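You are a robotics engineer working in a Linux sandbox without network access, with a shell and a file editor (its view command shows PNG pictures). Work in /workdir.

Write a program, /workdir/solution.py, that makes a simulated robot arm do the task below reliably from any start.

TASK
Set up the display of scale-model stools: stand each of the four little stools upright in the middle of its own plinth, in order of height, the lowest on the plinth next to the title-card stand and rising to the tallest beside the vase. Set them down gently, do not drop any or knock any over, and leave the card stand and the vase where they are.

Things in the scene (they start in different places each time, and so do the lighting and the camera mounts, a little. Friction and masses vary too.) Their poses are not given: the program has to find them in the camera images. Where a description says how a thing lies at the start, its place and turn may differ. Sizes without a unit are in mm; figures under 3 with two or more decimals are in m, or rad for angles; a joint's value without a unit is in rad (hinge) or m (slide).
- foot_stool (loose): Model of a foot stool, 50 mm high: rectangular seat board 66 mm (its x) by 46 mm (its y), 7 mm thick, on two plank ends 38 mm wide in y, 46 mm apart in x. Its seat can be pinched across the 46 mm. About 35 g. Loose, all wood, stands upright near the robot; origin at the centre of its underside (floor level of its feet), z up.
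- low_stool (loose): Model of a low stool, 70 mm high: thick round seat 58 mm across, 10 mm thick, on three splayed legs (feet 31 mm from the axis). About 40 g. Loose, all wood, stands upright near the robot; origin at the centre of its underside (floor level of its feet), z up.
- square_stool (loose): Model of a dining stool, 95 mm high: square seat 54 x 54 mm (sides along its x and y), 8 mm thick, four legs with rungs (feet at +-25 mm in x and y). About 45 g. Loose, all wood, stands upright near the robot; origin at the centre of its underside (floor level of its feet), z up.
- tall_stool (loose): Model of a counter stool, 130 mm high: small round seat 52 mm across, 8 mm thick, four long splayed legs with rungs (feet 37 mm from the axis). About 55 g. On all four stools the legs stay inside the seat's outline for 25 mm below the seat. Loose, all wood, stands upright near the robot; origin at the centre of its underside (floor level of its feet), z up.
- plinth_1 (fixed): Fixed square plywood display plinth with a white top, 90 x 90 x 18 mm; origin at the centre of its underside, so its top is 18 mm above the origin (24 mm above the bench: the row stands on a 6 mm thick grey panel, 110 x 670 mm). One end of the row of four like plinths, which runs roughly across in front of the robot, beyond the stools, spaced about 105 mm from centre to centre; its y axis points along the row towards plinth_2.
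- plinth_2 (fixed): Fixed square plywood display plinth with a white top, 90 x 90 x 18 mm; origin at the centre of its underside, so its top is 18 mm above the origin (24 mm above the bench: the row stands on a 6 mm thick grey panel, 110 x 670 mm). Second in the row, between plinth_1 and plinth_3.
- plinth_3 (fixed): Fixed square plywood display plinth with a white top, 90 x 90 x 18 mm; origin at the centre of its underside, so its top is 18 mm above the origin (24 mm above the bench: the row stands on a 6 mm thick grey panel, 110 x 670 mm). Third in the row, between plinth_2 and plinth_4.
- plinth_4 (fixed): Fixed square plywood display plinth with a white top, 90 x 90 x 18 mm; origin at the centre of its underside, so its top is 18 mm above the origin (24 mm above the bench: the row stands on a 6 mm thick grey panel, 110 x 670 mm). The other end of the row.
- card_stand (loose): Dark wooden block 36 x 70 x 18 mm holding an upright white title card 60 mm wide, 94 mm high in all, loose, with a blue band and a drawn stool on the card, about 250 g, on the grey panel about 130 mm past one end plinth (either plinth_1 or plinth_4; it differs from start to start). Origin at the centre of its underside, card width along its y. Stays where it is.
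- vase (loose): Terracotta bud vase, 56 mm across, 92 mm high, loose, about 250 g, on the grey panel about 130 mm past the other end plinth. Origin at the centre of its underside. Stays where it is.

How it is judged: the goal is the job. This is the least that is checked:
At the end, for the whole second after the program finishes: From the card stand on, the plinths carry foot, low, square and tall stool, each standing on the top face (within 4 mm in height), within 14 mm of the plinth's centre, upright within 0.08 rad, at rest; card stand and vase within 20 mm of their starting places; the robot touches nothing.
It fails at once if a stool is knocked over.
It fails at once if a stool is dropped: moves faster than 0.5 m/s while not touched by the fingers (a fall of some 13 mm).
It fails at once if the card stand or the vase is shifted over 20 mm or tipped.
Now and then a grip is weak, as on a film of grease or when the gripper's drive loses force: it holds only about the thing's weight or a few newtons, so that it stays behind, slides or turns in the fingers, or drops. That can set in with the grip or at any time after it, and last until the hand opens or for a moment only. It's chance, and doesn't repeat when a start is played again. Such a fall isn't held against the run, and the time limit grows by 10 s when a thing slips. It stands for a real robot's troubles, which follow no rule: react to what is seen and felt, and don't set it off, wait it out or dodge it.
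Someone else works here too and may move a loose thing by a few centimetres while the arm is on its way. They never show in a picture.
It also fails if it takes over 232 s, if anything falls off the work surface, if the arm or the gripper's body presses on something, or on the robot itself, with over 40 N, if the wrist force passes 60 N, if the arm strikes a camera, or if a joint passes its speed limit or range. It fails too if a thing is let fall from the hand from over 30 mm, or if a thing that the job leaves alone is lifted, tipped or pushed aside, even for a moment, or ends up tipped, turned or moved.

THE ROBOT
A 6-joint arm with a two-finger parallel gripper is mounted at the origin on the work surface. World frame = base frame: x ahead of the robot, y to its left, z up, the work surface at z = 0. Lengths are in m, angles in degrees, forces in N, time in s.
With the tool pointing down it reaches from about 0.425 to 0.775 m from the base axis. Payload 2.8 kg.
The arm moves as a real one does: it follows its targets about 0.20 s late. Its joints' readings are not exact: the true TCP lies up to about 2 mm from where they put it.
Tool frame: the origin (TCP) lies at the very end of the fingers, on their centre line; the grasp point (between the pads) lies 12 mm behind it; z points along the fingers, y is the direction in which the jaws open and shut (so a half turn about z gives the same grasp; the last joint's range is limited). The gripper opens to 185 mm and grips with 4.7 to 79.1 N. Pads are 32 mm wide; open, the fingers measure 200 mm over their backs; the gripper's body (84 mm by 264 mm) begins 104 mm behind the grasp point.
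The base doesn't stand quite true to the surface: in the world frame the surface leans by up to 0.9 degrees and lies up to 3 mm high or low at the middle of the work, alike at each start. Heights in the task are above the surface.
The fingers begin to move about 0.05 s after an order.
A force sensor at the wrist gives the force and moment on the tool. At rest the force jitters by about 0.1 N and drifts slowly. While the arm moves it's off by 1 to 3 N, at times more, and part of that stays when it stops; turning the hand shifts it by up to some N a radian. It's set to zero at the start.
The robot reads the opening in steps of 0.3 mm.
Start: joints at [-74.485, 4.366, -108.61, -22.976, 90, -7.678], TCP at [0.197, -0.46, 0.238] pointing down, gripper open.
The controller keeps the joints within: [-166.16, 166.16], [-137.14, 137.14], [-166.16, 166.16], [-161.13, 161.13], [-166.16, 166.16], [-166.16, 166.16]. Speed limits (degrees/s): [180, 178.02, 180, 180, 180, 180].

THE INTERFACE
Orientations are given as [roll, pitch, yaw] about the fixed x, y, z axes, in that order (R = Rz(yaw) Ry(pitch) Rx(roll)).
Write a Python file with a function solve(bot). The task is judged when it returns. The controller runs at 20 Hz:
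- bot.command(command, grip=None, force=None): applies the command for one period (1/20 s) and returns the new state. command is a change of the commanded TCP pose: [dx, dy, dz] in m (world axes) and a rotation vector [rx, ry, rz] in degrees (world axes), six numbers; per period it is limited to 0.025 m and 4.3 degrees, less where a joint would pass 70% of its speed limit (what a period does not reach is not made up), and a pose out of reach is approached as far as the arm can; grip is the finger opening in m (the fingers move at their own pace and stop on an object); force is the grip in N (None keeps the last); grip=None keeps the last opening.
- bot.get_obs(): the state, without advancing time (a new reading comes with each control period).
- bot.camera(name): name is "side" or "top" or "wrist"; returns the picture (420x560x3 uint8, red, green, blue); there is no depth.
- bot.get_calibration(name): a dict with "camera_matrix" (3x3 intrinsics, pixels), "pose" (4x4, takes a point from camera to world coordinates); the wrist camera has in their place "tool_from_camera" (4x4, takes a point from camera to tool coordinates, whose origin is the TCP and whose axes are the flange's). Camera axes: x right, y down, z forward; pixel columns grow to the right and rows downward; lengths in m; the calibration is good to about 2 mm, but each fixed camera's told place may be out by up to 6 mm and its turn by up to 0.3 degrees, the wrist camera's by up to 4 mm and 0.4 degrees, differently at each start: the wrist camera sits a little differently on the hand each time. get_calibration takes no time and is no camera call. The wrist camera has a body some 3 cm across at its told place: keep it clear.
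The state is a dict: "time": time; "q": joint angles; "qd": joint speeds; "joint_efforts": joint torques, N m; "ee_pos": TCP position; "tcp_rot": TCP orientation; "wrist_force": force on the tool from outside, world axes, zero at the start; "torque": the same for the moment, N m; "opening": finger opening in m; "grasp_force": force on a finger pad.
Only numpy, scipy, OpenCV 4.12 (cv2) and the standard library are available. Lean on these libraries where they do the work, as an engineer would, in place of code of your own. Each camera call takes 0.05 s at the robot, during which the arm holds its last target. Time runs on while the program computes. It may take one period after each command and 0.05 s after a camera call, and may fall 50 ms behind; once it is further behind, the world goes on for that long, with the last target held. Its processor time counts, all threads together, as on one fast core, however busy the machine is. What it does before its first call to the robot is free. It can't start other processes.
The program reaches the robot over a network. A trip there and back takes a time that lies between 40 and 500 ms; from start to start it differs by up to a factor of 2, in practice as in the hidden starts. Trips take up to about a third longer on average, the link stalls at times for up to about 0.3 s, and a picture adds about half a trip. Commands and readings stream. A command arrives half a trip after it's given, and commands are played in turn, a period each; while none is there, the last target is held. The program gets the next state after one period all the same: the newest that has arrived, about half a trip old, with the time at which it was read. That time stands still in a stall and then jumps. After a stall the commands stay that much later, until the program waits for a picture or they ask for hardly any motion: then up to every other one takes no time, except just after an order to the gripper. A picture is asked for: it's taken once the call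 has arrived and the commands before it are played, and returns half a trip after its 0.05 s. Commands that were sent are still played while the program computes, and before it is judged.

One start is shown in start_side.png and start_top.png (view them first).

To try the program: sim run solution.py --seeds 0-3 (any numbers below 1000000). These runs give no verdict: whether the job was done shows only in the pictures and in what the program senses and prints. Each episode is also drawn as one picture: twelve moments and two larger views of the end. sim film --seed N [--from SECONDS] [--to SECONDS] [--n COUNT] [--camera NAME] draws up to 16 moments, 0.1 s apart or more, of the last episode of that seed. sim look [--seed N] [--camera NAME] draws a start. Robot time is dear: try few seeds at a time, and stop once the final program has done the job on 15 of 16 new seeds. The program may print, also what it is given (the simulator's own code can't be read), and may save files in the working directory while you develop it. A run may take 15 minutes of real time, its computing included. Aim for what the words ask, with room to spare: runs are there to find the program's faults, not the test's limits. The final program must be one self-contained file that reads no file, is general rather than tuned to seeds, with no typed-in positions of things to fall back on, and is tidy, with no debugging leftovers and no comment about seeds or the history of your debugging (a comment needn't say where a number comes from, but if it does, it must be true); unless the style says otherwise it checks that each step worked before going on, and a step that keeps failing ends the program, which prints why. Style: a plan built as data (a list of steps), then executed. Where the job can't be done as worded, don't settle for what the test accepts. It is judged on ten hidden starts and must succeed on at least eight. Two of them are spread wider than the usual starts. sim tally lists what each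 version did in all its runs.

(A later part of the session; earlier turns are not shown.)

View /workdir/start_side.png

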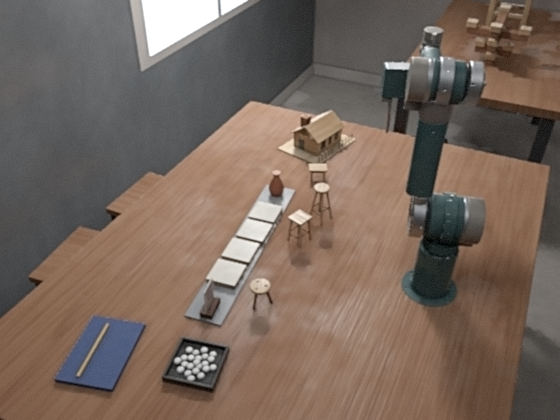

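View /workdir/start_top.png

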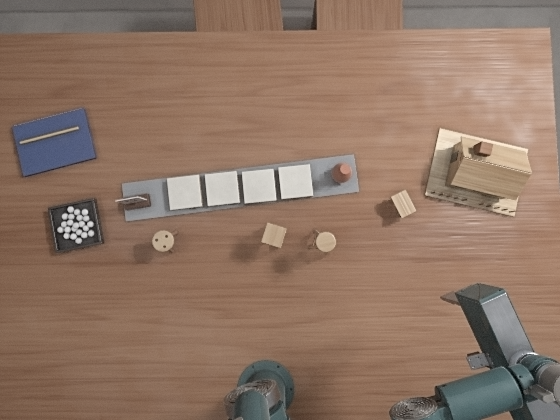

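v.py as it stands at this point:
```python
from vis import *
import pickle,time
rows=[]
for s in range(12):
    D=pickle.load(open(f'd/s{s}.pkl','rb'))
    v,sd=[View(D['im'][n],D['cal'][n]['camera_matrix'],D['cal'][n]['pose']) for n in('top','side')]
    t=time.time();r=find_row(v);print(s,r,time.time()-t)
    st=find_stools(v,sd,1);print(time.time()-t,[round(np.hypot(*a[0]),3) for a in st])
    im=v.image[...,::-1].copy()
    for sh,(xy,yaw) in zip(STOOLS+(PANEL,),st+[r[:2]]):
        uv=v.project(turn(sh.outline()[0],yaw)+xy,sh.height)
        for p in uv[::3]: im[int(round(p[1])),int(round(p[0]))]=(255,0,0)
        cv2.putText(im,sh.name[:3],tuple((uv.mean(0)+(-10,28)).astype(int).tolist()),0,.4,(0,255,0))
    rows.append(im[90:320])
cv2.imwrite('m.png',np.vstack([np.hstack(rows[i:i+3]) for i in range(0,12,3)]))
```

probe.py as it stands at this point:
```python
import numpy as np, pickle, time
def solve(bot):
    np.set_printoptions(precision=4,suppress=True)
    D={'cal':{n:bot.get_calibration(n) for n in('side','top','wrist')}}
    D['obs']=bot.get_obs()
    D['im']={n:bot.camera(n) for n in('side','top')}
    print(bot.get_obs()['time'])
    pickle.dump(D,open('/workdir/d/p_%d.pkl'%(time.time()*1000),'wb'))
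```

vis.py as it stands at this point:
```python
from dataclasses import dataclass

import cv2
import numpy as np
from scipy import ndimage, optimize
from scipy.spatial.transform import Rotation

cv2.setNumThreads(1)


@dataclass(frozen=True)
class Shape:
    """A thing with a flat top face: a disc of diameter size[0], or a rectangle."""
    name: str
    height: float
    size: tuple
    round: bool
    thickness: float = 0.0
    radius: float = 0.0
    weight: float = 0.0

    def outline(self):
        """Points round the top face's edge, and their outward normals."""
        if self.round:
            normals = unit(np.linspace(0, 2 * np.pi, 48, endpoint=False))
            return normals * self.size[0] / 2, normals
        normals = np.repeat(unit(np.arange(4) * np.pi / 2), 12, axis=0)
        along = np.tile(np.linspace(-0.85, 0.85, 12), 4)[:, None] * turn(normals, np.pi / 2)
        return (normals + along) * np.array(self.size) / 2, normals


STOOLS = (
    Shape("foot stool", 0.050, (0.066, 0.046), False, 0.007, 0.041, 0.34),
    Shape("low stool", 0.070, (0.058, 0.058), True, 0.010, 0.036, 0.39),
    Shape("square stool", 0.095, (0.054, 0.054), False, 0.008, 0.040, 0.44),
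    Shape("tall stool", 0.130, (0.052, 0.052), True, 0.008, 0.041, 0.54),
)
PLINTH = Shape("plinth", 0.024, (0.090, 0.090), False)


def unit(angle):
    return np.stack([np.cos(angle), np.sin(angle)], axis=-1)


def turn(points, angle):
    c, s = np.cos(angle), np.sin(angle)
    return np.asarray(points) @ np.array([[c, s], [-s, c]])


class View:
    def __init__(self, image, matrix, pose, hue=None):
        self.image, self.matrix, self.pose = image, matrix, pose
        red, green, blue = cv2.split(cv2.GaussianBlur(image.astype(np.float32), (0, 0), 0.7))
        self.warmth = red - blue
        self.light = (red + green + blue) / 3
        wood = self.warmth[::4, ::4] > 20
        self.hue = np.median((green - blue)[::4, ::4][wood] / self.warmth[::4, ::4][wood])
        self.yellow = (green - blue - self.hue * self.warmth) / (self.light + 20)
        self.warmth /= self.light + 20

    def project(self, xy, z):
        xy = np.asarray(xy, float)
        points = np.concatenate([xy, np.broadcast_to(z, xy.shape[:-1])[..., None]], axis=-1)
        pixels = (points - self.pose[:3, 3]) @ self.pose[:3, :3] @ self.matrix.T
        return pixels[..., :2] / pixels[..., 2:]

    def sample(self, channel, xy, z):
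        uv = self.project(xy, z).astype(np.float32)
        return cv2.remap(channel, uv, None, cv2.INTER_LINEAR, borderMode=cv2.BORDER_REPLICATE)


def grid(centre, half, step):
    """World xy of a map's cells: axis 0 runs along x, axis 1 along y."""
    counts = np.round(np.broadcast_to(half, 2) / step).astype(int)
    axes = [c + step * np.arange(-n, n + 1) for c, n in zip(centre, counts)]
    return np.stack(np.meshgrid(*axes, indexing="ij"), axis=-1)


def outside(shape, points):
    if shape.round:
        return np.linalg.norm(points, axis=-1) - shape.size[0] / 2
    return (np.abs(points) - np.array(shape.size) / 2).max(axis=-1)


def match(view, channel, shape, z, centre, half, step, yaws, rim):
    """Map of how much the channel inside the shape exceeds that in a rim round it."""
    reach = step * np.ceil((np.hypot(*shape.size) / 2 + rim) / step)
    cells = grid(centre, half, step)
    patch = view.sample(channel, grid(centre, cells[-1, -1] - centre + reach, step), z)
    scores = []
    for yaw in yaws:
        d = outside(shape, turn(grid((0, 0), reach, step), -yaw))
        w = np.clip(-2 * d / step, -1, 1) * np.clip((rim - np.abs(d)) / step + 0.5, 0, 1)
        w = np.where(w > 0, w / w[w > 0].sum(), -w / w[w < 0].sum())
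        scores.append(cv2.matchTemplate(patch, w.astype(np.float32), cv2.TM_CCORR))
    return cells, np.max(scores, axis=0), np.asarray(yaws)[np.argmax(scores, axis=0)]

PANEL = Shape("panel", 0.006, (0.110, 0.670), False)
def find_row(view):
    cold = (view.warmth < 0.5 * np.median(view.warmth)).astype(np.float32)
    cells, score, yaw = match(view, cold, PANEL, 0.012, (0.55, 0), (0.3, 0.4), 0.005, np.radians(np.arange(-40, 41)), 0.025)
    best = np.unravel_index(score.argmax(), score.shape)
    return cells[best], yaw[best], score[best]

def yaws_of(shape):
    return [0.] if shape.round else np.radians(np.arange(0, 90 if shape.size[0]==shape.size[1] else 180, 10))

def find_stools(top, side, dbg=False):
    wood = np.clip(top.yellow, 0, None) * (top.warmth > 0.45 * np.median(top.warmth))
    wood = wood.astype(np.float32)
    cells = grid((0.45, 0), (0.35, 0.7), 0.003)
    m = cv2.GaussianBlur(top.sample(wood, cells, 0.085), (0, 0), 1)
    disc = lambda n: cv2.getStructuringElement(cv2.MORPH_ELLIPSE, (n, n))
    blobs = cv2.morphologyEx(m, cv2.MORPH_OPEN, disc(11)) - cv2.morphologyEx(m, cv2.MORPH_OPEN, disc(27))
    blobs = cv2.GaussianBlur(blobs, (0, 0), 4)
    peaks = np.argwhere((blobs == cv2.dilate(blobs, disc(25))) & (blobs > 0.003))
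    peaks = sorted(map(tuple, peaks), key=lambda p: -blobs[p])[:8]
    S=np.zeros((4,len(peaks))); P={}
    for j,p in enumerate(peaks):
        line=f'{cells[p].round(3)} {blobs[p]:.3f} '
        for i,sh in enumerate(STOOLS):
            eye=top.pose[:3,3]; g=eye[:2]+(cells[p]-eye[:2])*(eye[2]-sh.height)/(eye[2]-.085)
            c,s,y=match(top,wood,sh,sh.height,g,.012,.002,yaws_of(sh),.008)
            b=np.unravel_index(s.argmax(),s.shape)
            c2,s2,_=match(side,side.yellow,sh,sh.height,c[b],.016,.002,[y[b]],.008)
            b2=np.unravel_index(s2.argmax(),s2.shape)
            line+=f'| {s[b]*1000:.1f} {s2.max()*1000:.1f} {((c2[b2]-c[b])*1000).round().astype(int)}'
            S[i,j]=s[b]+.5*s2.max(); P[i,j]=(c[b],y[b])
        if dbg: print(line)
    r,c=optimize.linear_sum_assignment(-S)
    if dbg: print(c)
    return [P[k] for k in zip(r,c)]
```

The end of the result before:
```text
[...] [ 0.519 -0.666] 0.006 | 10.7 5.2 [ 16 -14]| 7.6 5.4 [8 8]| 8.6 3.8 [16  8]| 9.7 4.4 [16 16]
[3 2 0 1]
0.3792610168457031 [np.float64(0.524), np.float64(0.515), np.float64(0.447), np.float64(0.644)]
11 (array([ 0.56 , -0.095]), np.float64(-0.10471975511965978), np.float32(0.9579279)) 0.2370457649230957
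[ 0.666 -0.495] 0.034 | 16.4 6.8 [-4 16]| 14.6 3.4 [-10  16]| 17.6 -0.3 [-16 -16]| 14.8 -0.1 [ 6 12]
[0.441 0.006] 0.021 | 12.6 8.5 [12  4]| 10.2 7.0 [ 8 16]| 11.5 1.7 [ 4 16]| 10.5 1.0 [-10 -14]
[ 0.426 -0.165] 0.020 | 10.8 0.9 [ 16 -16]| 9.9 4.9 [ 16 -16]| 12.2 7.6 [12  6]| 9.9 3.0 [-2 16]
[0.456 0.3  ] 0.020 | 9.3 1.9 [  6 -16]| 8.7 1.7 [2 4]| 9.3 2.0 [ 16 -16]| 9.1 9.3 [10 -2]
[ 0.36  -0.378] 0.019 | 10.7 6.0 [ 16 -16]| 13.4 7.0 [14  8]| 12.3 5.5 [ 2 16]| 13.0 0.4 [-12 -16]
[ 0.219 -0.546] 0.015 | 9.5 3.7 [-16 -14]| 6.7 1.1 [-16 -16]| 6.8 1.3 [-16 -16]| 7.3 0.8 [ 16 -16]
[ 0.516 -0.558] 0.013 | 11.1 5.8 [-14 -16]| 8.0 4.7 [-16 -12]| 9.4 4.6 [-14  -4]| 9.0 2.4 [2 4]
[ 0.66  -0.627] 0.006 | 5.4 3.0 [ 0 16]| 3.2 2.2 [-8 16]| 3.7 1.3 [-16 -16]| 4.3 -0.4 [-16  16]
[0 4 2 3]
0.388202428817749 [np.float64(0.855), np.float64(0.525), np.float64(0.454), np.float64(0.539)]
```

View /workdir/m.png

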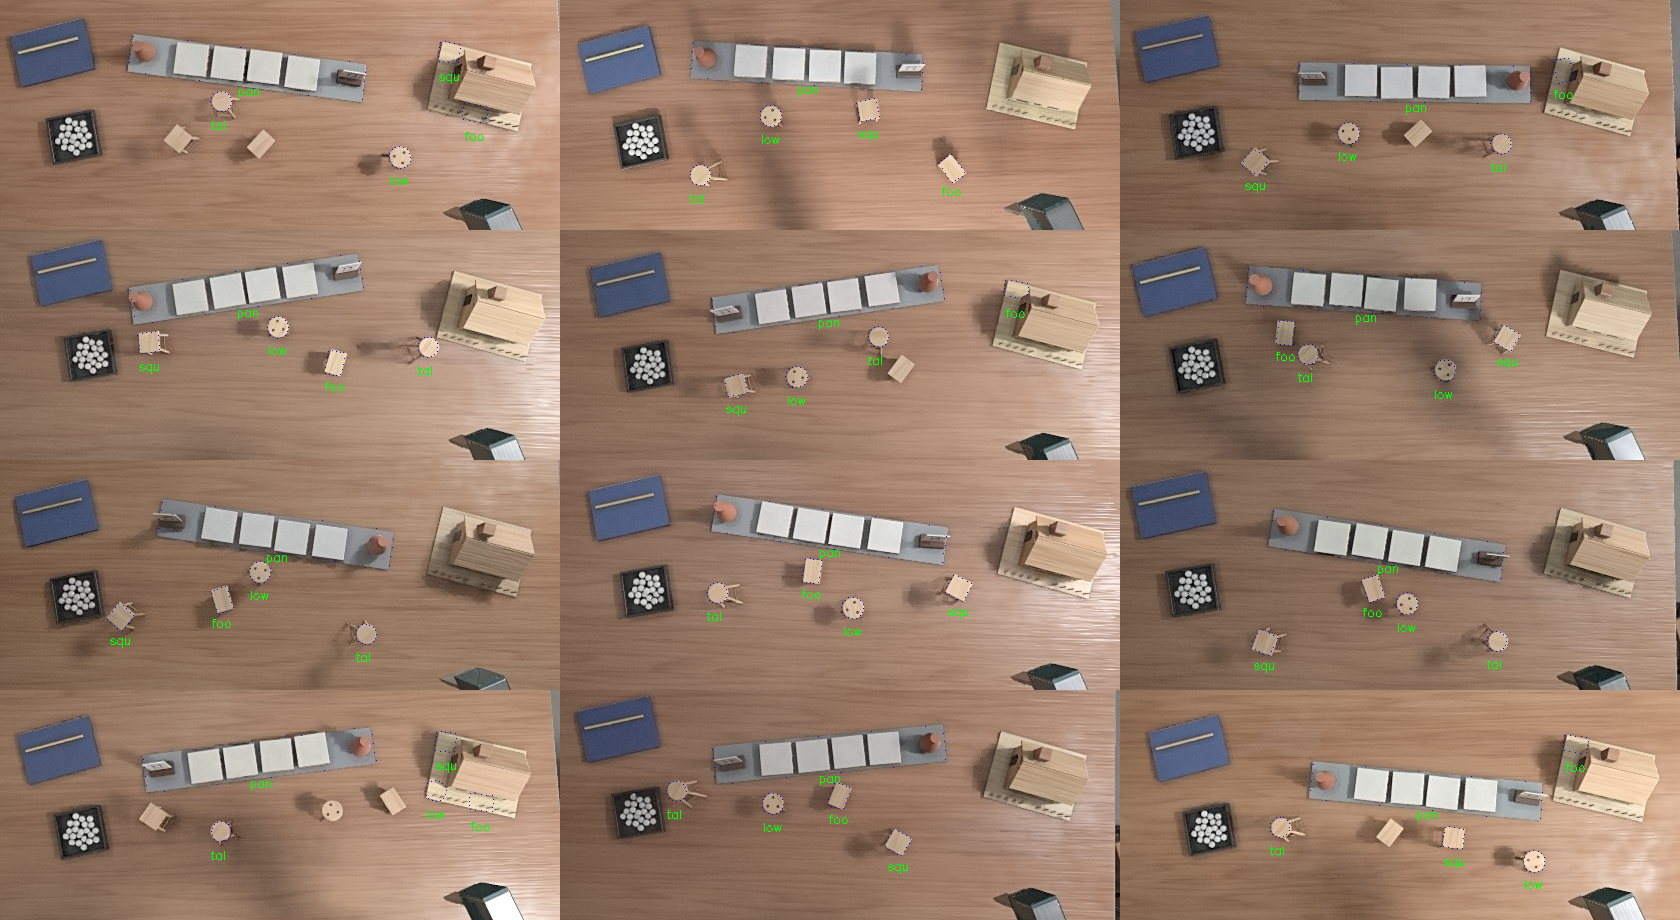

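```bash
cd /workdir; python3 - <<'E'
s=open('vis.py').read()
s=s.replace("""    blobs = cv2.morphologyEx(m, cv2.MORPH_OPEN, disc(11)) - cv2.morphologyEx(m, cv2.MORPH_OPEN, disc(27))
    blobs = cv2.GaussianBlur(blobs, (0, 0), 4)
""","""    ring = [np.roll(m, tuple(d), (0, 1)) for d in np.round(17 * unit(np.arange(16) * np.pi / 8)).astype(int)]
    blobs = cv2.morphologyEx(m, cv2.MORPH_OPEN, disc(11)) - np.sort(ring, axis=0)[-4]
    blobs = cv2.GaussianBlur(blobs, (0, 0), 4) * (np.linalg.norm(cells,axis=-1)<.78)
""")
open('vis.py','w').write(s)
E
python3 v.py | cut -c1-24 | grep -v array | tr '\n' ' '
cat vis.py - > probe.py <<'E'
import pickle,time
def solve(bot):
    np.set_printoptions(precision=4,suppress=True,linewidth=200)
    cal={n:bot.get_calibration(n) for n in('side','top','wrist')}
    shots=[];log=[]
    o=bot.get_obs(); S=dict(p=o['ee_pos'].copy(),R=Rotation.from_euler('xyz',o['tcp_rot'],degrees=True))
    def cmd(c,tag='',**k):
        o=bot.command(c,**k); S['p']=S['p']+c[:3]; log.append((tag,S['p'].copy(),o)); return o
    def wait(t,tag='',**k):
        for i in range(int(t*20)): o=cmd(np.zeros(6),tag,**k)
        return o
    def move(p,yaw,v=.25,tag='',**k):
        R=Rotation.from_euler('xyz',[np.pi,0,yaw]); r=(R*S['R'].inv()).as_rotvec(degrees=True); d=np.array(p)-S['p']
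        n=int(20*max(1.5*np.linalg.norm(d)/v,1.5*np.linalg.norm(r)/70,.5))
        t=np.linspace(0,1,n+1)
        for f in np.diff(3*t*t-2*t**3): cmd(np.r_[d,r]*f,tag,**k)
        S['R']=R
    def shot(n,tag):
        wait(.4); im=bot.camera(n); o=bot.get_obs(); T=np.eye(4); T[:3,:3]=Rotation.from_euler('xyz',o['tcp_rot'],degrees=True).as_matrix();T[:3,3]=o['ee_pos']
        pose=T@cal[n]['tool_from_camera'] if n=='wrist' else cal[n]['pose']
        shots.append(dict(tag=tag,cam=n,im=im,K=cal[n]['camera_matrix'],pose=pose,obs=o))
        print(tag,o['time'],o['ee_pos']-S['p'],o['tcp_rot'],o['wrist_force'],o['opening'],o['grasp_force'],o['q'])
        return View(im,cal[n]['camera_matrix'],pose)
    top,side=shot('top','top'),shot('side','side')
    c,ry,_=find_row(top); st=find_stools(top,side)
    move([.42,-.3,.24],ry)
    for a in(-.16,0,.16):
        move([*(c+turn([-.1,a],ry)),.22],ry); shot('wrist','survey')
    shot('side','g')
    for sh,(xy,yaw) in zip(STOOLS,st):
        az=np.arctan2(xy[1],xy[0]); per=np.pi/2 if sh.size[0]==sh.size[1] else np.pi
        yaw=az if sh.round else az+(yaw-az+per/2)%per-per/2
        move([*xy,.19],yaw,grip=.11); v=shot('wrist','hover')
        cc,s,y=match(v,v.yellow,sh,sh.height,xy,.03,.001,yaws_of(sh),.006); b=np.unravel_index(s.argmax(),s.shape); print(cc[b]-xy); xy=cc[b]
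        shots[-1]['xy']=xy
        move([*xy,sh.height+.02],yaw); shot('wrist','pre')
        move([*xy,sh.height-.017],yaw,.06); shot('wrist','at')
        for w in np.arange(.11,.03,-.003): cmd(np.zeros(6),'close',grip=w,force=12)
        wait(.6,'close'); shot('wrist','closed')
        move([*xy,sh.height-.011],yaw,.03,'lift'); wait(.5,'lift');shot('wrist','lifted')
        f0=wait(.3)['wrist_force'][2]
        for i in range(60):
            if cmd(np.array([0,0,-.00015,0,0,0]),'down')['wrist_force'][2]-f0>1: break
        wait(1,'down'); wait(1,'open',grip=.09)
        move([*xy,.19],yaw)
    move([.48,.1,.2],0,grip=.1);shot('side','g');wait(1.5,grip=0);shot('wrist','shut')
    pickle.dump(dict(shots=shots,log=log,cal=cal,st=st,row=(c,ry)),open('/workdir/d/w.pkl','wb'))
E
sim run probe.py --seeds 0; mv d/w.pkl d/w0.pkl
cat > mont.py <<'E'
import pickle,sys,cv2,numpy as np
D=pickle.load(open(sys.argv[1],'rb')); idx=eval(sys.argv[2])
im=[cv2.putText(D['shots'][i]['im'][...,::-1].copy(),f"{i} {D['shots'][i]['tag']}",(5,410),0,.6,(0,255,0)) for i in idx]
while len(im)%3: im.append(im[0]*0)
cv2.imwrite('m.png',np.vstack([np.hstack(im[i:i+3]) for i in range(0,len(im),3)]))
E
python3 mont.py d/w0.pkl "[2,3,6,7,9,12,14,17,19,24,26,27]"
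```

View /workdir/m.png

```text
[0.441 0.009] 0.017 | 11 [ 0.405 -0.354] 0.017 |  [0.555 0.111] 0.016 | 8. [0.459 0.225] 0.016 | 9. [ 0.159 -0.573] 0.010 |  [ 0.225 -0.543] 0.008 |  [ 0.525 -0.558] 0.004 |  [6 1 3 2] 0.3906130790710449 [np.f [0.516 0.156] 0.043 | 22 [0.36  0.345] 0.040 | 20 [ 0.528 -0.105] 0.039 |  [ 0.363 -0.321] 0.037 |  [ 0.498 -0.6  ] 0.005 |  [ 0.519 -0.537] 0.003 |  [3 0 2 1] 0.3505418300628662 [np.f [0.471 0.099] 0.025 | 13 [ 0.471 -0.087] 0.022 |  [ 0.447 -0.312] 0.021 |  [0.39  0.342] 0.021 | 11 [1 0 3 2] 0.32057738304138184 [np. [ 0.549 -0.012] 0.028 |  [0.498 0.336] 0.027 | 14 [ 0.453 -0.165] 0.025 |  [ 0.501 -0.408] 0.021 |  [ 0.219 -0.552] 0.012 |  [2 0 1 3] 0.32454919815063477 [np. [0.432 0.09 ] 0.026 | 13 [0.408 0.255] 0.026 | 14 [ 0.543 -0.126] 0.024 |  [ 0.456 -0.186] 0.024 |  [3 0 1 2] 0.301602840423584 [np.fl [ 0.438 -0.156] 0.029 |  [ 0.519 -0.324] 0.029 |  [0.549 0.267] 0.029 | 19 [0.483 0.201] 0.025 | 14 [ 0.156 -0.582] 0.019 |  [2 0 1 3] 0.31807565689086914 [np. [0.405 0.375] 0.016 | 9. [ 0.369 -0.273] 0.016 |  [0.528 0.009] 0.016 | 7. [0.453 0.108] 0.015 | 10 [3 2 0 1] 0.3025627136230469 [np.f [0.522 0.054] 0.028 | 17 [ 0.486 -0.33 ] 0.027 |  [ 0.426 -0.057] 0.027 |  [0.453 0.3  ] 0.026 | 13 [0 2 1 3] 0.3133554458618164 [np.f [ 0.438 -0.069] 0.022 |  [ 0.345 -0.312] 0.020 |  [0.48  0.024] 0.020 | 14 [0.327 0.303] 0.020 | 11 [2 0 3 1] 0.30936431884765625 [np. [0.459 0.126] 0.018 | 9. [0.504 0.306] 0.018 | 10 [ 0.504 -0.174] 0.016 |  [ 0.528 -0.339] 0.014 |  [3 2 1 0] 0.3103213310241699 [np.f [0.495 0.135] 0.033 | 17 [ 0.399 -0.204] 0.032 |  [0.525 0.393] 0.030 | 16 [ 0.522 -0.045] 0.028 |  [3 0 1 2] 0.30369997024536133 [np. [ 0.36  -0.378] 0.019 |  [ 0.426 -0.165] 0.018 |  [0.435 0.009] 0.018 | 12 [0.453 0.297] 0.016 | 9. [ 0.15  -0.579] 0.009 |  [ 0.231 -0.54 ] 0.007 |  [ 0.513 -0.579] 0.005 |  [2 0 1 3] 0.3480088710784912 [np.f seed 0: stopped at 19.26 s: the force at the wrist passed 60 N (19.26 s, 0.44 s of it while the program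 computed)
  peaks (forces smoothed over 0.04 s; joint_speed as a share of its limit): {'wrist_N': 63.16, 'joint_speed': 0.18}
  printed:
    top 0.95 [ 0.  0. -0.] [-179.985     0.1103  -66.8065] [-0.0283 -0.1147  0.055 ] 0.184704 0.0 [ -74.4843    4.399  -108.6595  -22.9471   90.0001   -7.6778]
    side 2.175 [ 0.  0. -0.] [-179.9857    0.1068  -66.8045] [-0.0331  0.0341 -0.0461] 0.184704 0.0 [ -74.482     4.3963 -108.6588  -22.9473   89.9999   -7.6776]
    survey 6.7167 [-0.0001 -0.0007  0.0008] [-179.9826   -0.1012   -8.0365] [-5.1583 -1.7059  0.0196] 0.184704 0.0 [ -17.0587   12.5776 -102.7538  -25.4286   90.033    -9.0222]
    survey 8.8333 [ 0.0003 -0.001   0.0009] [179.9893  -0.1418  -8.0517] [-5.0952 -1.7083 -0.0823] 0.184704 0.0 [ -0.386   15.1572 -99.2772 -24.5735  89.9705   7.6657]
    survey 11.0083 [ 0.0002 -0.0009  0.0009] [179.9804  -0.1173  -8.0342] [-5.0047 -1.6744 -0.0499] 0.184704 0.0 [ 14.6694  23.8961 -86.3846 -20.3814  89.9367  22.7036]
    g 12.1417 [ 0.0001 -0.0005  0.0008] [179.978   -0.1104  -8.0039] [-5.1219 -1.6779 -0.1672] 0.184704 0.0 [ 14.7055  23.9144 -86.3724 -20.3802  89.9371  22.7094]
    hover 18.0833 [ 0.0004 -0.0002  0.0008] [-179.9903   -0.0931  -99.9877] [ 2.7639 -1.1222 -0.0981] 0.110136 0.0 [-52.6387  51.412  -42.7905  -4.2728  89.9381  47.3489]
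    [ 0.003 -0.03 ]
seed 0 drawn, picture: /workdir/pics/film_13_0.png
1 run
mv: cannot stat 'd/w.pkl': No such file or directory
Traceback (most recent call last):
  File "/workdir/mont.py", line 2, in <module>
    D=pickle.load(open(sys.argv[1],'rb')); idx=eval(sys.argv[2])
                  ~~~~^^^^^^^^^^^^^^^^^^
FileNotFoundError: [Errno 2] No such file or directory: 'd/w0.pkl'
```

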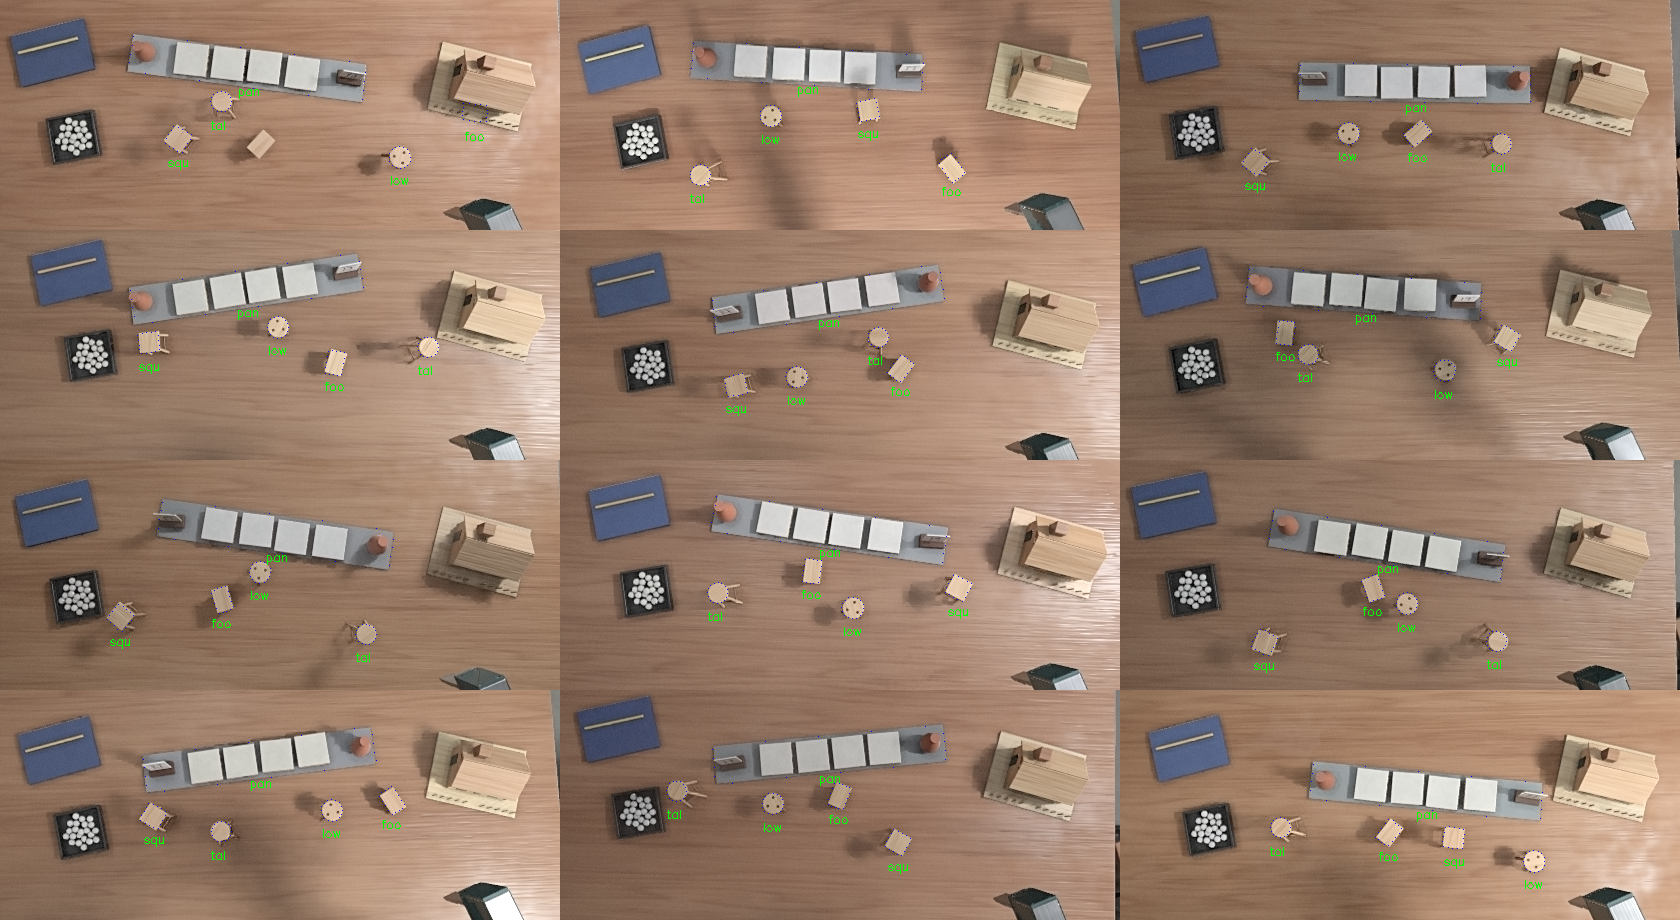

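```bash
cd /workdir; sed -i 's/S\[i,j\]=s\[b\]+.5\*s2.max()/S[i,j]=2*blobs[p]+s[b]+.5*s2.max()/' vis.py probe.py; python3 v.py | grep -E '^\[[0-9] [0-9] [0-9] [0-9]\]' | tee /tmp/a | tr '\n' ' '; if ! grep -q '[4-7]' /tmp/a; then sim run probe.py --seeds 0; mv d/w.pkl d/w0.pkl; python3 mont.py d/w0.pkl "[2,3,6,7,9,12,14,17,19,24,26,27]"; fi
```

View /workdir/m.png

```text
[0 1 3 2] [3 0 2 1] [1 0 3 2] [2 0 1 3] [3 0 1 2] [2 0 1 3] [3 2 0 1] [0 2 1 3] [2 0 3 1] [3 2 1 0] [3 0 1 2] [2 0 1 3] seed 0: ran (90.56 s, 0.54 s of it while the program computed)
  peaks (forces smoothed over 0.04 s; joint_speed as a share of its limit): {'wrist_N': 17.99, 'joint_speed': 0.38}
  printed:
    top 0.95 [ 0.  0. -0.] [-179.985     0.1103  -66.8065] [-0.0283 -0.1147  0.055 ] 0.184704 0.0 [ -74.4843    4.399  -108.6595  -22.9471   90.0001   -7.6778]
    side 2.175 [ 0.  0. -0.] [-179.9857    0.1068  -66.8045] [-0.0331  0.0341 -0.0461] 0.184704 0.0 [ -74.482     4.3963 -108.6588  -22.9473   89.9999   -7.6776]
    survey 6.8917 [ 0.0001 -0.0006  0.0008] [-179.9838   -0.107    -8.0264] [-5.1046 -1.6789  0.1867] 0.184704 0.0 [ -17.0403   12.5894 -102.7427  -25.4353   90.0327   -9.0139]
    survey 8.9917 [ 0.0002 -0.0009  0.0008] [179.9849  -0.1268  -8.0386] [-5.1095 -1.7682  0.1448] 0.184704 0.0 [ -0.3695  15.1661 -99.2732 -24.563   89.9681   7.6691]
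    survey 11.0833 [ 0.0002 -0.001   0.0009] [179.9816  -0.118   -8.0433] [-5.0336 -1.7951 -0.2161] 0.184704 0.0 [ 14.6579  23.8866 -86.3926 -20.381   89.9374  22.7012]
    g 12.2083 [ 0.0001 -0.0005  0.0008] [179.9774  -0.1116  -8.0016] [-5.2814 -1.6718 -0.0049] 0.184704 0.0 [ 14.7051  23.9125 -86.3734 -20.3801  89.9361  22.7066]
    hover 14.85 [ 0.0002 -0.0002  0.0007] [179.9847  -0.0934 -39.9661] [-2.4967 -0.0728 -0.0321] 0.110136 0.0 [  -7.0424   -0.6874 -125.243   -34.6258   89.9363   32.9237]
    [-0.006 -0.003]
    pre 16.7417 [ 0.0004 -0.0004  0.0012] [-179.9759   -0.1568  -40.0207] [-2.5119  0.0104  0.0289] 0.110136 0.0 [  -7.5687   18.5983 -139.8908  -68.6343   89.9362   32.4518]
    at 18.7833 [ 0.0002 -0.0005  0.0009] [179.9832  -0.137  -39.9992] [-2.5166  0.0259  0.1919] 0.110136 0.0 [  -7.5683   27.5542 -142.171   -79.8319   89.9123   32.4308]
    closed 21.925 [ 0.0002 -0.0008  0.0008] [179.9732  -0.1174 -40.029 ] [-2.4495  0.1446  0.1282] 0.046176 11.843425333499908 [  -7.5997   27.5782 -142.172   -79.8349   89.9144   32.4293]
    lifted 24.0583 [ 0.0001 -0.0007  0.0008] [179.9901  -0.1025 -40.0306] [-2.5628 -0.0612 -0.4998] 0.046176 11.843331903219223 [  -7.6011   26.0706 -141.8846  -78.0364   89.9367   32.4294]
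    hover 33.4583 [ 0.0003 -0.0002  0.0009] [179.9808  -0.1181 -41.4938] [-2.2047  0.3479  0.1141] 0.110136 0.0 [ -48.6114   14.0182 -107.868   -32.0058   89.9956   -7.1176]
    [-0.006 -0.002]
    pre 35.1667 [ 0.0005 -0.0008  0.0016] [179.9744  -0.1825 -41.5155] [-2.3615  0.1203 -0.0454] 0.110136 0.0 [ -49.2605   25.1879 -118.0689  -53.441    89.9992   -7.745 ]
    at 37.25 [ 0.     -0.0007  0.0009] [179.9823  -0.1186 -41.5418] [-2.2216 -0.0099  0.1668] 0.110136 0.0 [ -49.2888   30.8532 -120.247   -61.2201   89.9985   -7.7469]
    closed 40.425 [ 0.0001 -0.0005  0.0008] [-179.9944   -0.1092  -41.5435] [-2.2315  0.0027  0.2628] 0.057096 12.000064576768636 [ -49.2883   30.8645 -120.2499  -61.2218   90.0203   -7.7447]
    lifted 42.5833 [ 0.0001 -0.0005  0.0008] [-179.9946   -0.1106  -41.5407] [-2.3055  0.046  -0.3023] 0.057096 12.000029828977858 [ -49.2878   29.9134 -119.9647  -59.987    90.0203   -7.7471]
    hover 53.1833 [ 0.0002 -0.0006  0.0008] [179.9803  -0.1121  39.9813] [-6.3717 -5.5364  0.1378] 0.110136 0.0 [  18.1205    9.188  -114.2243  -33.5237   90.0234  -21.8608]
    [-0.006 -0.003]
    pre 54.8083 [0.     0.0005 0.0013] [179.963   -0.1545  40.1147] [-6.3328 -5.7609  0.2043] 0.110136 0.0 [  18.1392   17.3385 -123.6492  -51.1448   90.0235  -21.9754]
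    at 56.8417 [ 0.0002 -0.0004  0.001 ] [179.9931  -0.1377  39.9955] [-6.3781 -5.8412  0.3005] 0.110136 0.0 [  18.0214   23.2255 -126.5905  -59.9462   90.0451  -21.9741]
    closed 60.0333 [ 0.0001 -0.0004  0.0008] [-179.9972   -0.1146   39.9972] [-6.41   -5.5997  0.485 ] 0.059592 10.738603990757838 [  18.0234   23.248  -126.5976  -59.9509   90.0455  -21.9738]
    lifted 62.3083 [ 0.0001 -0.0005  0.0007] [179.978   -0.1017  39.9948] [-6.3758 -5.5184 -0.588 ] 0.059592 10.75503974687308 [  18.0216   22.2406 -126.1881  -58.5313   90.0177  -21.9732]
    hover 69.9417 [-0.0002  0.0001  0.0009] [-179.9967   -0.1178   11.0545] [-5.7792 -2.7683  0.2678] 0.110136 0.0 [   4.1357   16.6946 -104.0984  -30.9095   90.0174   -6.9189]
    [-0.006 -0.005]
    pre 71.6 [ 0.0003 -0.0003  0.0011] [179.9999  -0.14    10.9726] [-6.1102 -3.0515  0.3999] 0.110136 0.0 [   3.6135   19.5808 -109.8421  -39.5618   90.0178   -7.359 ]
    at 73.7167 [ 0.0002 -0.0005  0.0009] [179.9741  -0.1169  10.9849] [-6.0223 -3.1072  0.2877] 0.110136 0.0 [   3.6101   23.887  -113.2119  -47.2182   89.9893   -7.3748]
    closed 76.8583 [ 0.0001 -0.0005  0.0008] [179.9773  -0.1062  10.9854] [-6.0183 -3.1944  0.3996] 0.051168 11.999991101911291 [   3.6101   23.8974 -113.2135  -47.2192   89.9912   -7.3753]
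    lifted 78.875 [ 0.0001 -0.0005  0.0008] [179.9793  -0.1058  10.9864] [-6.0315 -2.9416 -0.5045] 0.051168 12.000230294797802 [   3.6112   23.1524 -112.7256  -45.9856   89.993    -7.3752]
    g 86.1417 [ 0.0006 -0.0008  0.0003] [-179.9815   -0.057    -0.0106] [-5.3788 -2.0719 -0.0743] 0.100152 0.0 [   3.833     5.9021 -115.8     -31.7602   90.0146    3.8436]
    shut 88.95 [ 0.0001 -0.0005  0.0007] [179.9659  -0.1038   0.0012] [-5.4256 -2.1624  0.0837] 0.000624 0.0 [   3.8954    5.7925 -115.8662  -31.7599   89.959     3.8942]
seed 0 drawn, picture: /workdir/pics/film_14_0.png
1 run
```

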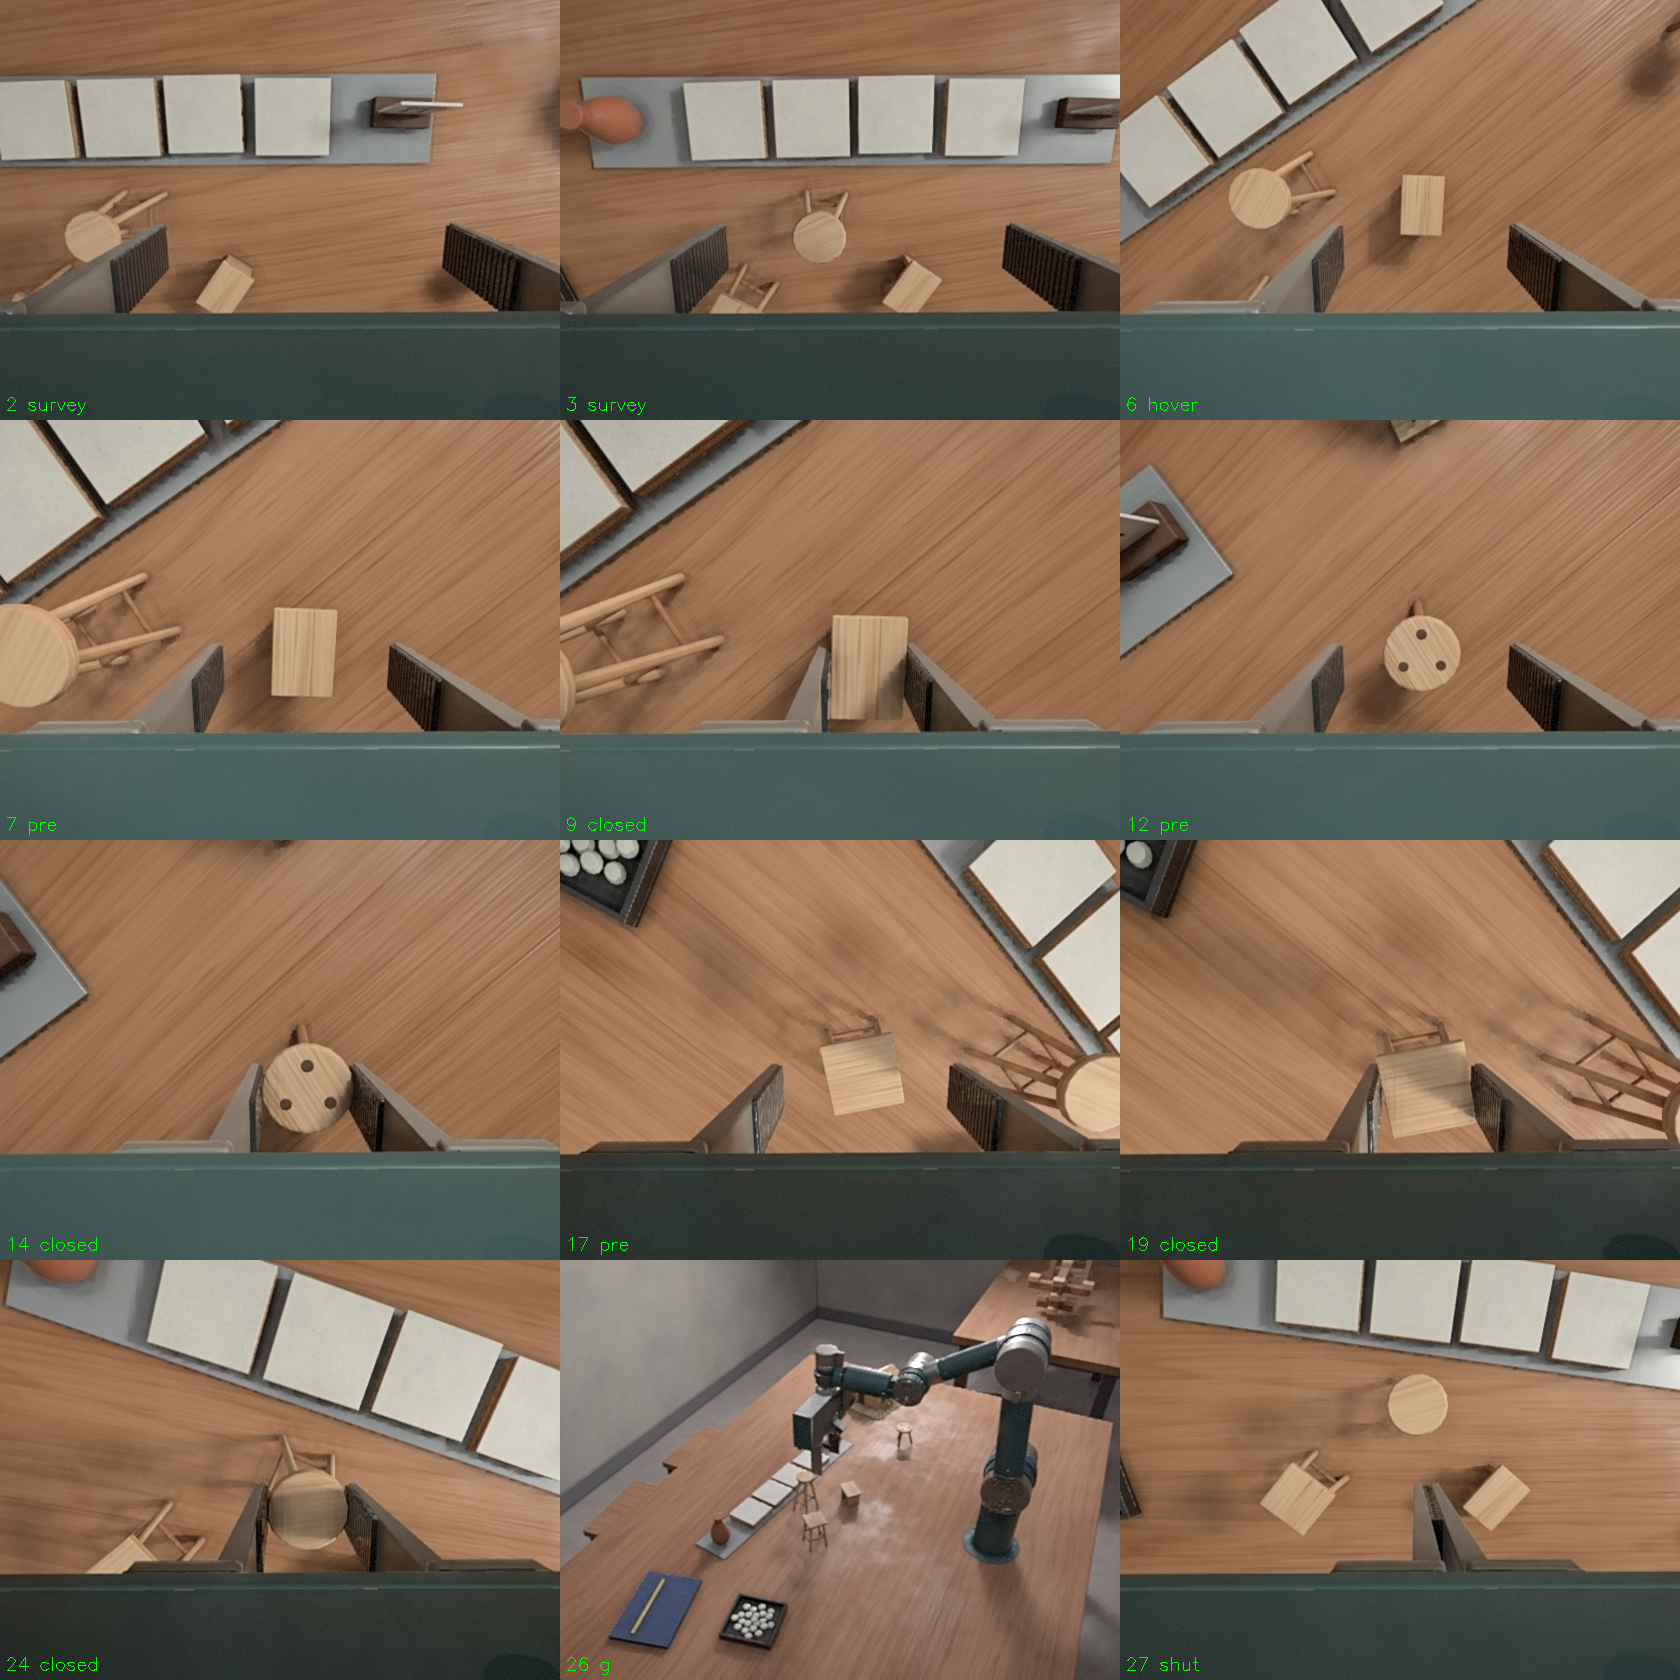

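```bash
cd /workdir; cat > l.py <<'E'
import pickle,numpy as np,itertools
np.set_printoptions(precision=2,suppress=True,linewidth=220)
D=pickle.load(open('d/w0.pkl','rb'))
for tag,g in itertools.groupby(D['log'],lambda a:a[0]):
    g=list(g)
    if tag in('down',):
        print(tag);print(' z',np.array([a[2]['ee_pos'][2]*1000 for a in g[10::2]]));print(' f',np.array([a[2]['wrist_force'][2] for a in g[10::2]]))
    if tag in('close','open') and g[0][2]['time']<33:
        print(tag,np.array([a[2]['opening']*1000 for a in g]),np.array([a[2]['grasp_force'] for a in g]))
    if tag=='lift':print('lift',np.array([a[2]['wrist_force'][2] for a in g]))
L=D['log'][200:330:2];print(np.array([a[2]['wrist_force'][2] for a in L]));print(np.array([a[2]['time'] for a in L]))
E
python3 l.py
cat >> vis.py <<'E'

def edge_points(view, shape, xy, z, yaw, span):
    points, normals = shape.outline()
    points, normals = turn(points, yaw) + xy, turn(normals, yaw)
    step = 0.5 * (view.pose[2, 3] - z) / view.matrix[0, 0]
    n = int(span / step) + 4
    offsets = step * np.arange(-n, n + 1)
    rays = points[:, None] + offsets[:, None] * normals[:, None]
    slope = lambda ch, sigma: -ndimage.gaussian_filter1d(view.sample(ch, rays, z), sigma, axis=1, order=1, mode="nearest")
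    strength = slope(np.log(view.light+20), 1)
    if shape is not PLINTH:
        strength = np.abs(strength) * 0.3 + 5*slope(view.yellow, 1.5) - slope(view.warmth,1)*0.5
    k = strength[:, 1:-1].argmax(axis=1) + 1
    a, b, c = (strength[np.arange(len(k)), k + i] for i in (-1, 0, 1))
    offset = offsets[k] + step * np.clip(0.5 * (a - c) / np.minimum(a - 2 * b + c, -1e-9), -1, 1)
    return points + offset[:, None] * normals

def fit(views, shape, xy, z, yaw, free=False):
    p = np.array([*xy, z, yaw])
    for span in (0.005, 0.003):
        z0,y0=p[2],p[3]
        edges = [edge_points(v, shape, p[:2], z0, p[3], span) for v in views]
        def errors(q):
            pts = np.concatenate([v.pose[:2,3]+(e-v.pose[:2,3])*(v.pose[2,3]-q[2])/(v.pose[2,3]-z0) for v,e in zip(views,edges)])
            return np.r_[outside(shape, turn(pts - q[:2], -q[3])), (q[3]-y0)*1e-4]
        r = optimize.least_squares(errors, p, loss="soft_l1", f_scale=0.0004, x_scale=[1,1,5,30])
        p = r.x
    return p, np.mean(np.abs(r.fun[:-1]) < 0.0012), np.median(np.abs(r.fun)), edges
E
cat > v2.py <<'E'
from vis import *
import pickle,time
np.set_printoptions(precision=1,suppress=True,linewidth=220)
D=pickle.load(open('d/w0.pkl','rb'));S=D['shots']
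V=[View(s['im'],s['K'],s['pose']) for s in S]
c,ry=D['row']
for a in(-1.5,-.5,.5,1.5):
    g=c+turn([0,a*.105],ry)
    v=V[3];cc,s,y=match(v,v.light,PLINTH,.024,g,.02,.002,[ry],.006); b=np.unravel_index(s.argmax(),s.shape)
    for vs in([V[2]],[V[3]],[V[4]],V[2:5]):
        p,q,m,_=fit(vs,PLINTH,cc[b],.024,ry);print('plinth',len(vs),p*[1e3,1e3,1e3,57.3],round(q,2),round(m*1e3,2))
for i,sh in enumerate(STOOLS):
    for k in range(6+5*i,11+5*i):
        v=V[k];t=time.time()
        cc,s,y=match(v,v.yellow,sh,sh.height,S[6+5*i]['xy'],.05,.002,yaws_of(sh),.006); b=np.unravel_index(s.argmax(),s.shape)
        p,q,m,_=fit([v],sh,cc[b],sh.height,y[b]);print(sh.name,S[k]['tag'],cc[b]*1e3,round(y[b]*57.3),p*[1e3,1e3,1e3,57.3],round(q,2),round(m*1e3,2),round(s[b],4),round(v.hue,3),round(time.time()-t,3))
E
python3 v2.py
```

```text
close [110.14 110.14 110.14 110.14 110.14 110.14 110.14 110.14 110.14 110.14 110.14 110.14 110.14 108.58 106.08  99.84  97.03  94.22  91.1   88.61  87.98  85.18  83.62  78.94  76.13  73.01  69.89  66.77  62.4   59.59  56.47
  53.66  50.54  47.42  46.18  46.18  46.18  46.18  46.18] [ 0.    0.    0.    0.    0.    0.    0.    0.    0.    0.    0.    0.    0.    0.    0.    0.    0.    0.    0.    0.    0.    0.    0.    0.    0.    0.    0.    0.    0.    0.    0.    0.    0.    0.01 11.87 11.84
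 11.84 11.84 11.84]
lift [ 0.26  0.14  0.23  0.26  0.11  0.11  0.11  0.11  0.26  0.21  0.03  0.07  0.12  0.3   0.13  0.18  0.18  0.22 -0.73 -0.2 ]
down
 z [39.76 39.76 39.78 39.75 39.75 39.83 39.7  39.07 38.44 38.29 38.29 37.84 37.58 36.77 36.39 36.27 35.97 35.47 35.15 34.8  34.57 34.57 34.02 33.76 33.73 33.7  33.69 33.67 33.64 33.59 33.58 33.51 33.48]
 f [-0.31 -0.35 -0.41 -0.54 -0.55 -0.43 -0.33 -0.45 -0.05 -0.19 -0.19 -0.14 -0.1  -0.42 -0.38 -0.33 -0.37 -0.3  -0.31 -0.27 -0.41 -0.41 -0.42  2.33  3.75  7.2  10.17 12.35 13.98 15.19 17.24 15.57 17.18]
open [46.18 46.18 46.18 46.18 46.18 46.18 46.18 46.18 46.18 46.18 48.36 52.42 53.66 62.09 71.14 87.67 89.23 89.54 89.86 89.86] [11.9  11.91 11.91 11.91 11.91 11.91 11.91 11.91 11.91 11.91  0.    0.    0.    0.    0.    0.    0.    0.    0.    0.  ]
lift [ 0.11  0.24  0.16  0.16  0.16  0.09  0.11  0.2   0.3   0.29  0.02  0.25  0.24  0.26  0.15  0.18  0.43 -0.14 -0.66 -0.49]
down
 z [59.76 59.77 59.76 59.76 59.77 59.76 60.04 59.22 58.94 58.46 58.15 57.8  57.54 56.83 56.25 55.89 55.6  55.2  54.92 54.6  54.3  54.01 53.89 53.68 53.61 53.45 53.43 53.41 53.34 53.32 53.29 53.3  53.3  53.28]
 f [-0.41 -0.41 -0.28 -0.29 -0.35 -0.37  0.01 -0.25 -0.35 -0.46 -0.49 -0.37 -0.13 -0.57 -0.39 -0.39 -0.13 -0.21 -0.2  -0.29 -0.34 -0.23 -0.23  1.41  2.94  6.2   7.51  8.62 10.12 11.05 11.51 11.96 12.12 12.07]
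lift [ 0.52  0.46  0.48  0.48  0.54  0.5   0.45  0.44  0.51  0.45  0.42  0.25  0.44  0.55  0.34  1.4   1.38 -0.54 -0.39 -0.55]
down
 z [84.76 84.75 84.76 84.78 84.75 84.76 84.76 85.18 84.1  83.78 83.4  82.73 82.34 81.8  81.23 80.89 80.51 80.23 79.95 79.62 79.32 79.01 78.77 78.68 78.61 78.61 78.48 78.4  78.41 78.34 78.3  78.32 78.29]
 f [-0.6  -0.51 -0.49 -0.51 -0.45 -0.84 -0.84 -0.56 -0.45 -0.37 -0.2  -0.28 -0.32 -0.26 -0.01 -0.18 -0.2  -0.23 -0.32 -0.36 -0.31 -0.38  0.41  2.    4.45  4.45  7.55  9.32 10.01 11.19 10.94 11.16 11.06]
lift [ 0.18  0.22  0.3   0.24  0.26  0.32  0.29  0.31  0.24  0.28  0.14  0.26  0.15  0.23  0.33  0.31  2.9   3.34 -0.84 -0.66]
down
 z [119.77 119.75 119.76 119.76 119.76 119.78 120.21 120.36 119.6  119.34 118.59 117.23 116.8  116.48 116.14 115.79 115.5  115.16 114.84 114.53 114.28 113.95 113.74 113.68 113.63 113.59 113.48 113.44 113.42 113.42 113.41
 113.42 113.41]
 f [-0.41 -0.37 -0.47 -0.61 -0.58 -0.85 -0.41 -0.49 -0.49 -0.45 -0.29 -0.34 -0.39 -0.53 -0.17 -0.41 -0.32 -0.33 -0.13 -0.19 -0.34 -0.29  0.43  1.38  2.55  3.88  6.89  8.08  9.38 10.94 11.31 11.51 11.54]
[ 1.2   0.35 -0.48  0.06 -0.21 -0.01  0.04 -0.04  0.    0.16 -0.04  0.13  0.29  0.23 -0.4   0.02  0.18  0.04  0.03  0.12  0.15  0.04  0.11  0.15  0.05  0.14  0.1   0.16  0.03  0.19  0.04  0.17  0.11  0.19  0.21  0.05
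  0.17  0.14  0.19  0.    0.14  0.26  0.11  0.11  0.21  0.07  0.3   0.18  0.22 -0.2  -0.28 -0.15 -0.52 -0.37 -0.5  -0.5  -0.54 -0.5  -0.5  -0.48 -0.49 -0.45 -0.38 -0.45 -0.54]
[15.7  15.79 15.9  16.77 16.79 16.89 17.02 17.21 17.27 17.38 17.48 17.58 17.68 17.78 17.91 18.01 18.83 18.88 18.98 19.13 19.24 19.32 19.37 19.47 19.62 19.73 19.77 19.88 20.01 20.12 20.23 20.33 20.43 20.52 20.58 20.74
 20.84 20.94 21.04 21.12 22.02 22.1  22.15 22.15 22.42 22.49 22.59 22.66 22.76 22.93 23.02 23.08 23.18 23.32 24.06 24.06 24.38 24.46 24.56 24.62 24.71 24.79 24.98 25.05 25.15]
plinth 1 [ 633.9 -105.7   29.6   -8.1] 1.0 0.09
plinth 1 [ 633.8 -105.    26.4   -7.9] 1.0 0.11
plinth 1 [636.8 -93.9  40.   -7.8] 0.79 0.28
plinth 3 [ 634.3 -105.5   25.    -8. ] 0.83 0.42
plinth 1 [651.4  -2.6  35.6  -7.2] 0.94 0.6
plinth 1 [651.7   0.8  30.6  -7.1] 1.0 0.17
plinth 1 [652.9   1.3  27.4  -7. ] 1.0 0.08
plinth 3 [652.5   0.6  26.7  -7.2] 0.87 0.44
plinth 1 [659.5  91.2  45.2  -7.4] 0.4 1.26
plinth 1 [661.3 100.4  32.5  -6.9] 1.0 0.22
plinth 1 [662.6 102.5  30.6  -6.8] 1.0 0.08
plinth 3 [662.2 101.4  28.5  -6.9] 0.83 0.48
plinth 1 [672.9 195.5  32.2  -6.5] 0.79 0.14
plinth 1 [672.4 199.7  39.1  -6.6] 0.96 0.98
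plinth 1 [674.5 205.1  31.8  -6.4] 1.0 0.12
plinth 3 [674.3 204.   25.6  -6.3] 0.58 0.94
foot stool hover [435.5   9.6] 140 [437.    8.   59.  137.9] 1.0 0.09 0.0243 0.424 0.012
foot stool pre [433.5   9.6] 140 [435.9   8.1  55.8 138.1] 1.0 0.15 0.0279 0.427 0.009
foot stool at [433.5   9.6] 140 [436.1   7.9  56.6 138. ] 1.0 0.21 0.0293 0.426 0.009
foot stool closed [385.5  53.6] 50 [382.9  54.9  44.5  49. ] 0.5 1.2 0.0281 0.426 0.009
foot stool lifted [385.5  59.6] 50 [386.6  58.4  52.4  48.6] 0.48 1.31 0.0276 0.426 0.009
low stool hover [ 398.7 -360.3] 0 [ 399.  -360.8   70.    -0. ] 1.0 0.21 0.0236 0.425 0.004
low stool pre [ 398.7 -360.3] 0 [ 397.8 -360.    69.    -0. ] 1.0 0.25 0.0267 0.426 0.004
low stool at [ 398.7 -360.3] 0 [ 398.  -360.5   70.8   -0. ] 1.0 0.21 0.0289 0.427 0.005
low stool closed [ 396.7 -360.3] 0 [ 397.3 -361.5   70.     0. ] 1.0 0.39 0.0241 0.427 0.005
low stool lifted [ 394.7 -360.3] 0 [ 397.4 -361.5   76.3   -0. ] 0.96 0.39 0.0233 0.427 0.004
square stool hover [450.7 217.6] 50 [450.8 218.   99.9  51.3] 1.0 0.12 0.0235 0.427 0.006
square stool pre [448.7 215.6] 50 [449.7 216.3  96.7  51.7] 1.0 0.15 0.0254 0.427 0.006
square stool at [450.7 215.6] 50 [450.5 216.3  98.   51.5] 1.0 0.07 0.0262 0.426 0.007
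square stool closed [450.7 215.6] 50 [450.9 215.9  98.7  51.1] 0.9 0.15 0.0241 0.426 0.007
square stool lifted [448.7 213.6] 50 [451.  215.8 104.7  51.1] 0.9 0.14 0.0228 0.427 0.007
tall stool hover [543.7 101.7] 0 [542.3  99.6 126.   -0. ] 1.0 0.16 0.0231 0.424 0.005
tall stool pre [541.7 101.7] 0 [540.6  99.9 123.5  -0. ] 0.77 0.45 0.0243 0.425 0.006
tall stool at [541.7 101.7] 0 [540.9  99.6 126.1   0. ] 0.73 0.38 0.0256 0.426 0.005
tall stool closed [543.7  99.7] 0 [541.7  98.3 127.8  -0. ] 0.71 0.4 0.0226 0.426 0.005
tall stool lifted [539.7  99.7] 0 [541.7  98.3 133.9  -0. ] 0.73 0.48 0.0227 0.426 0.006
```

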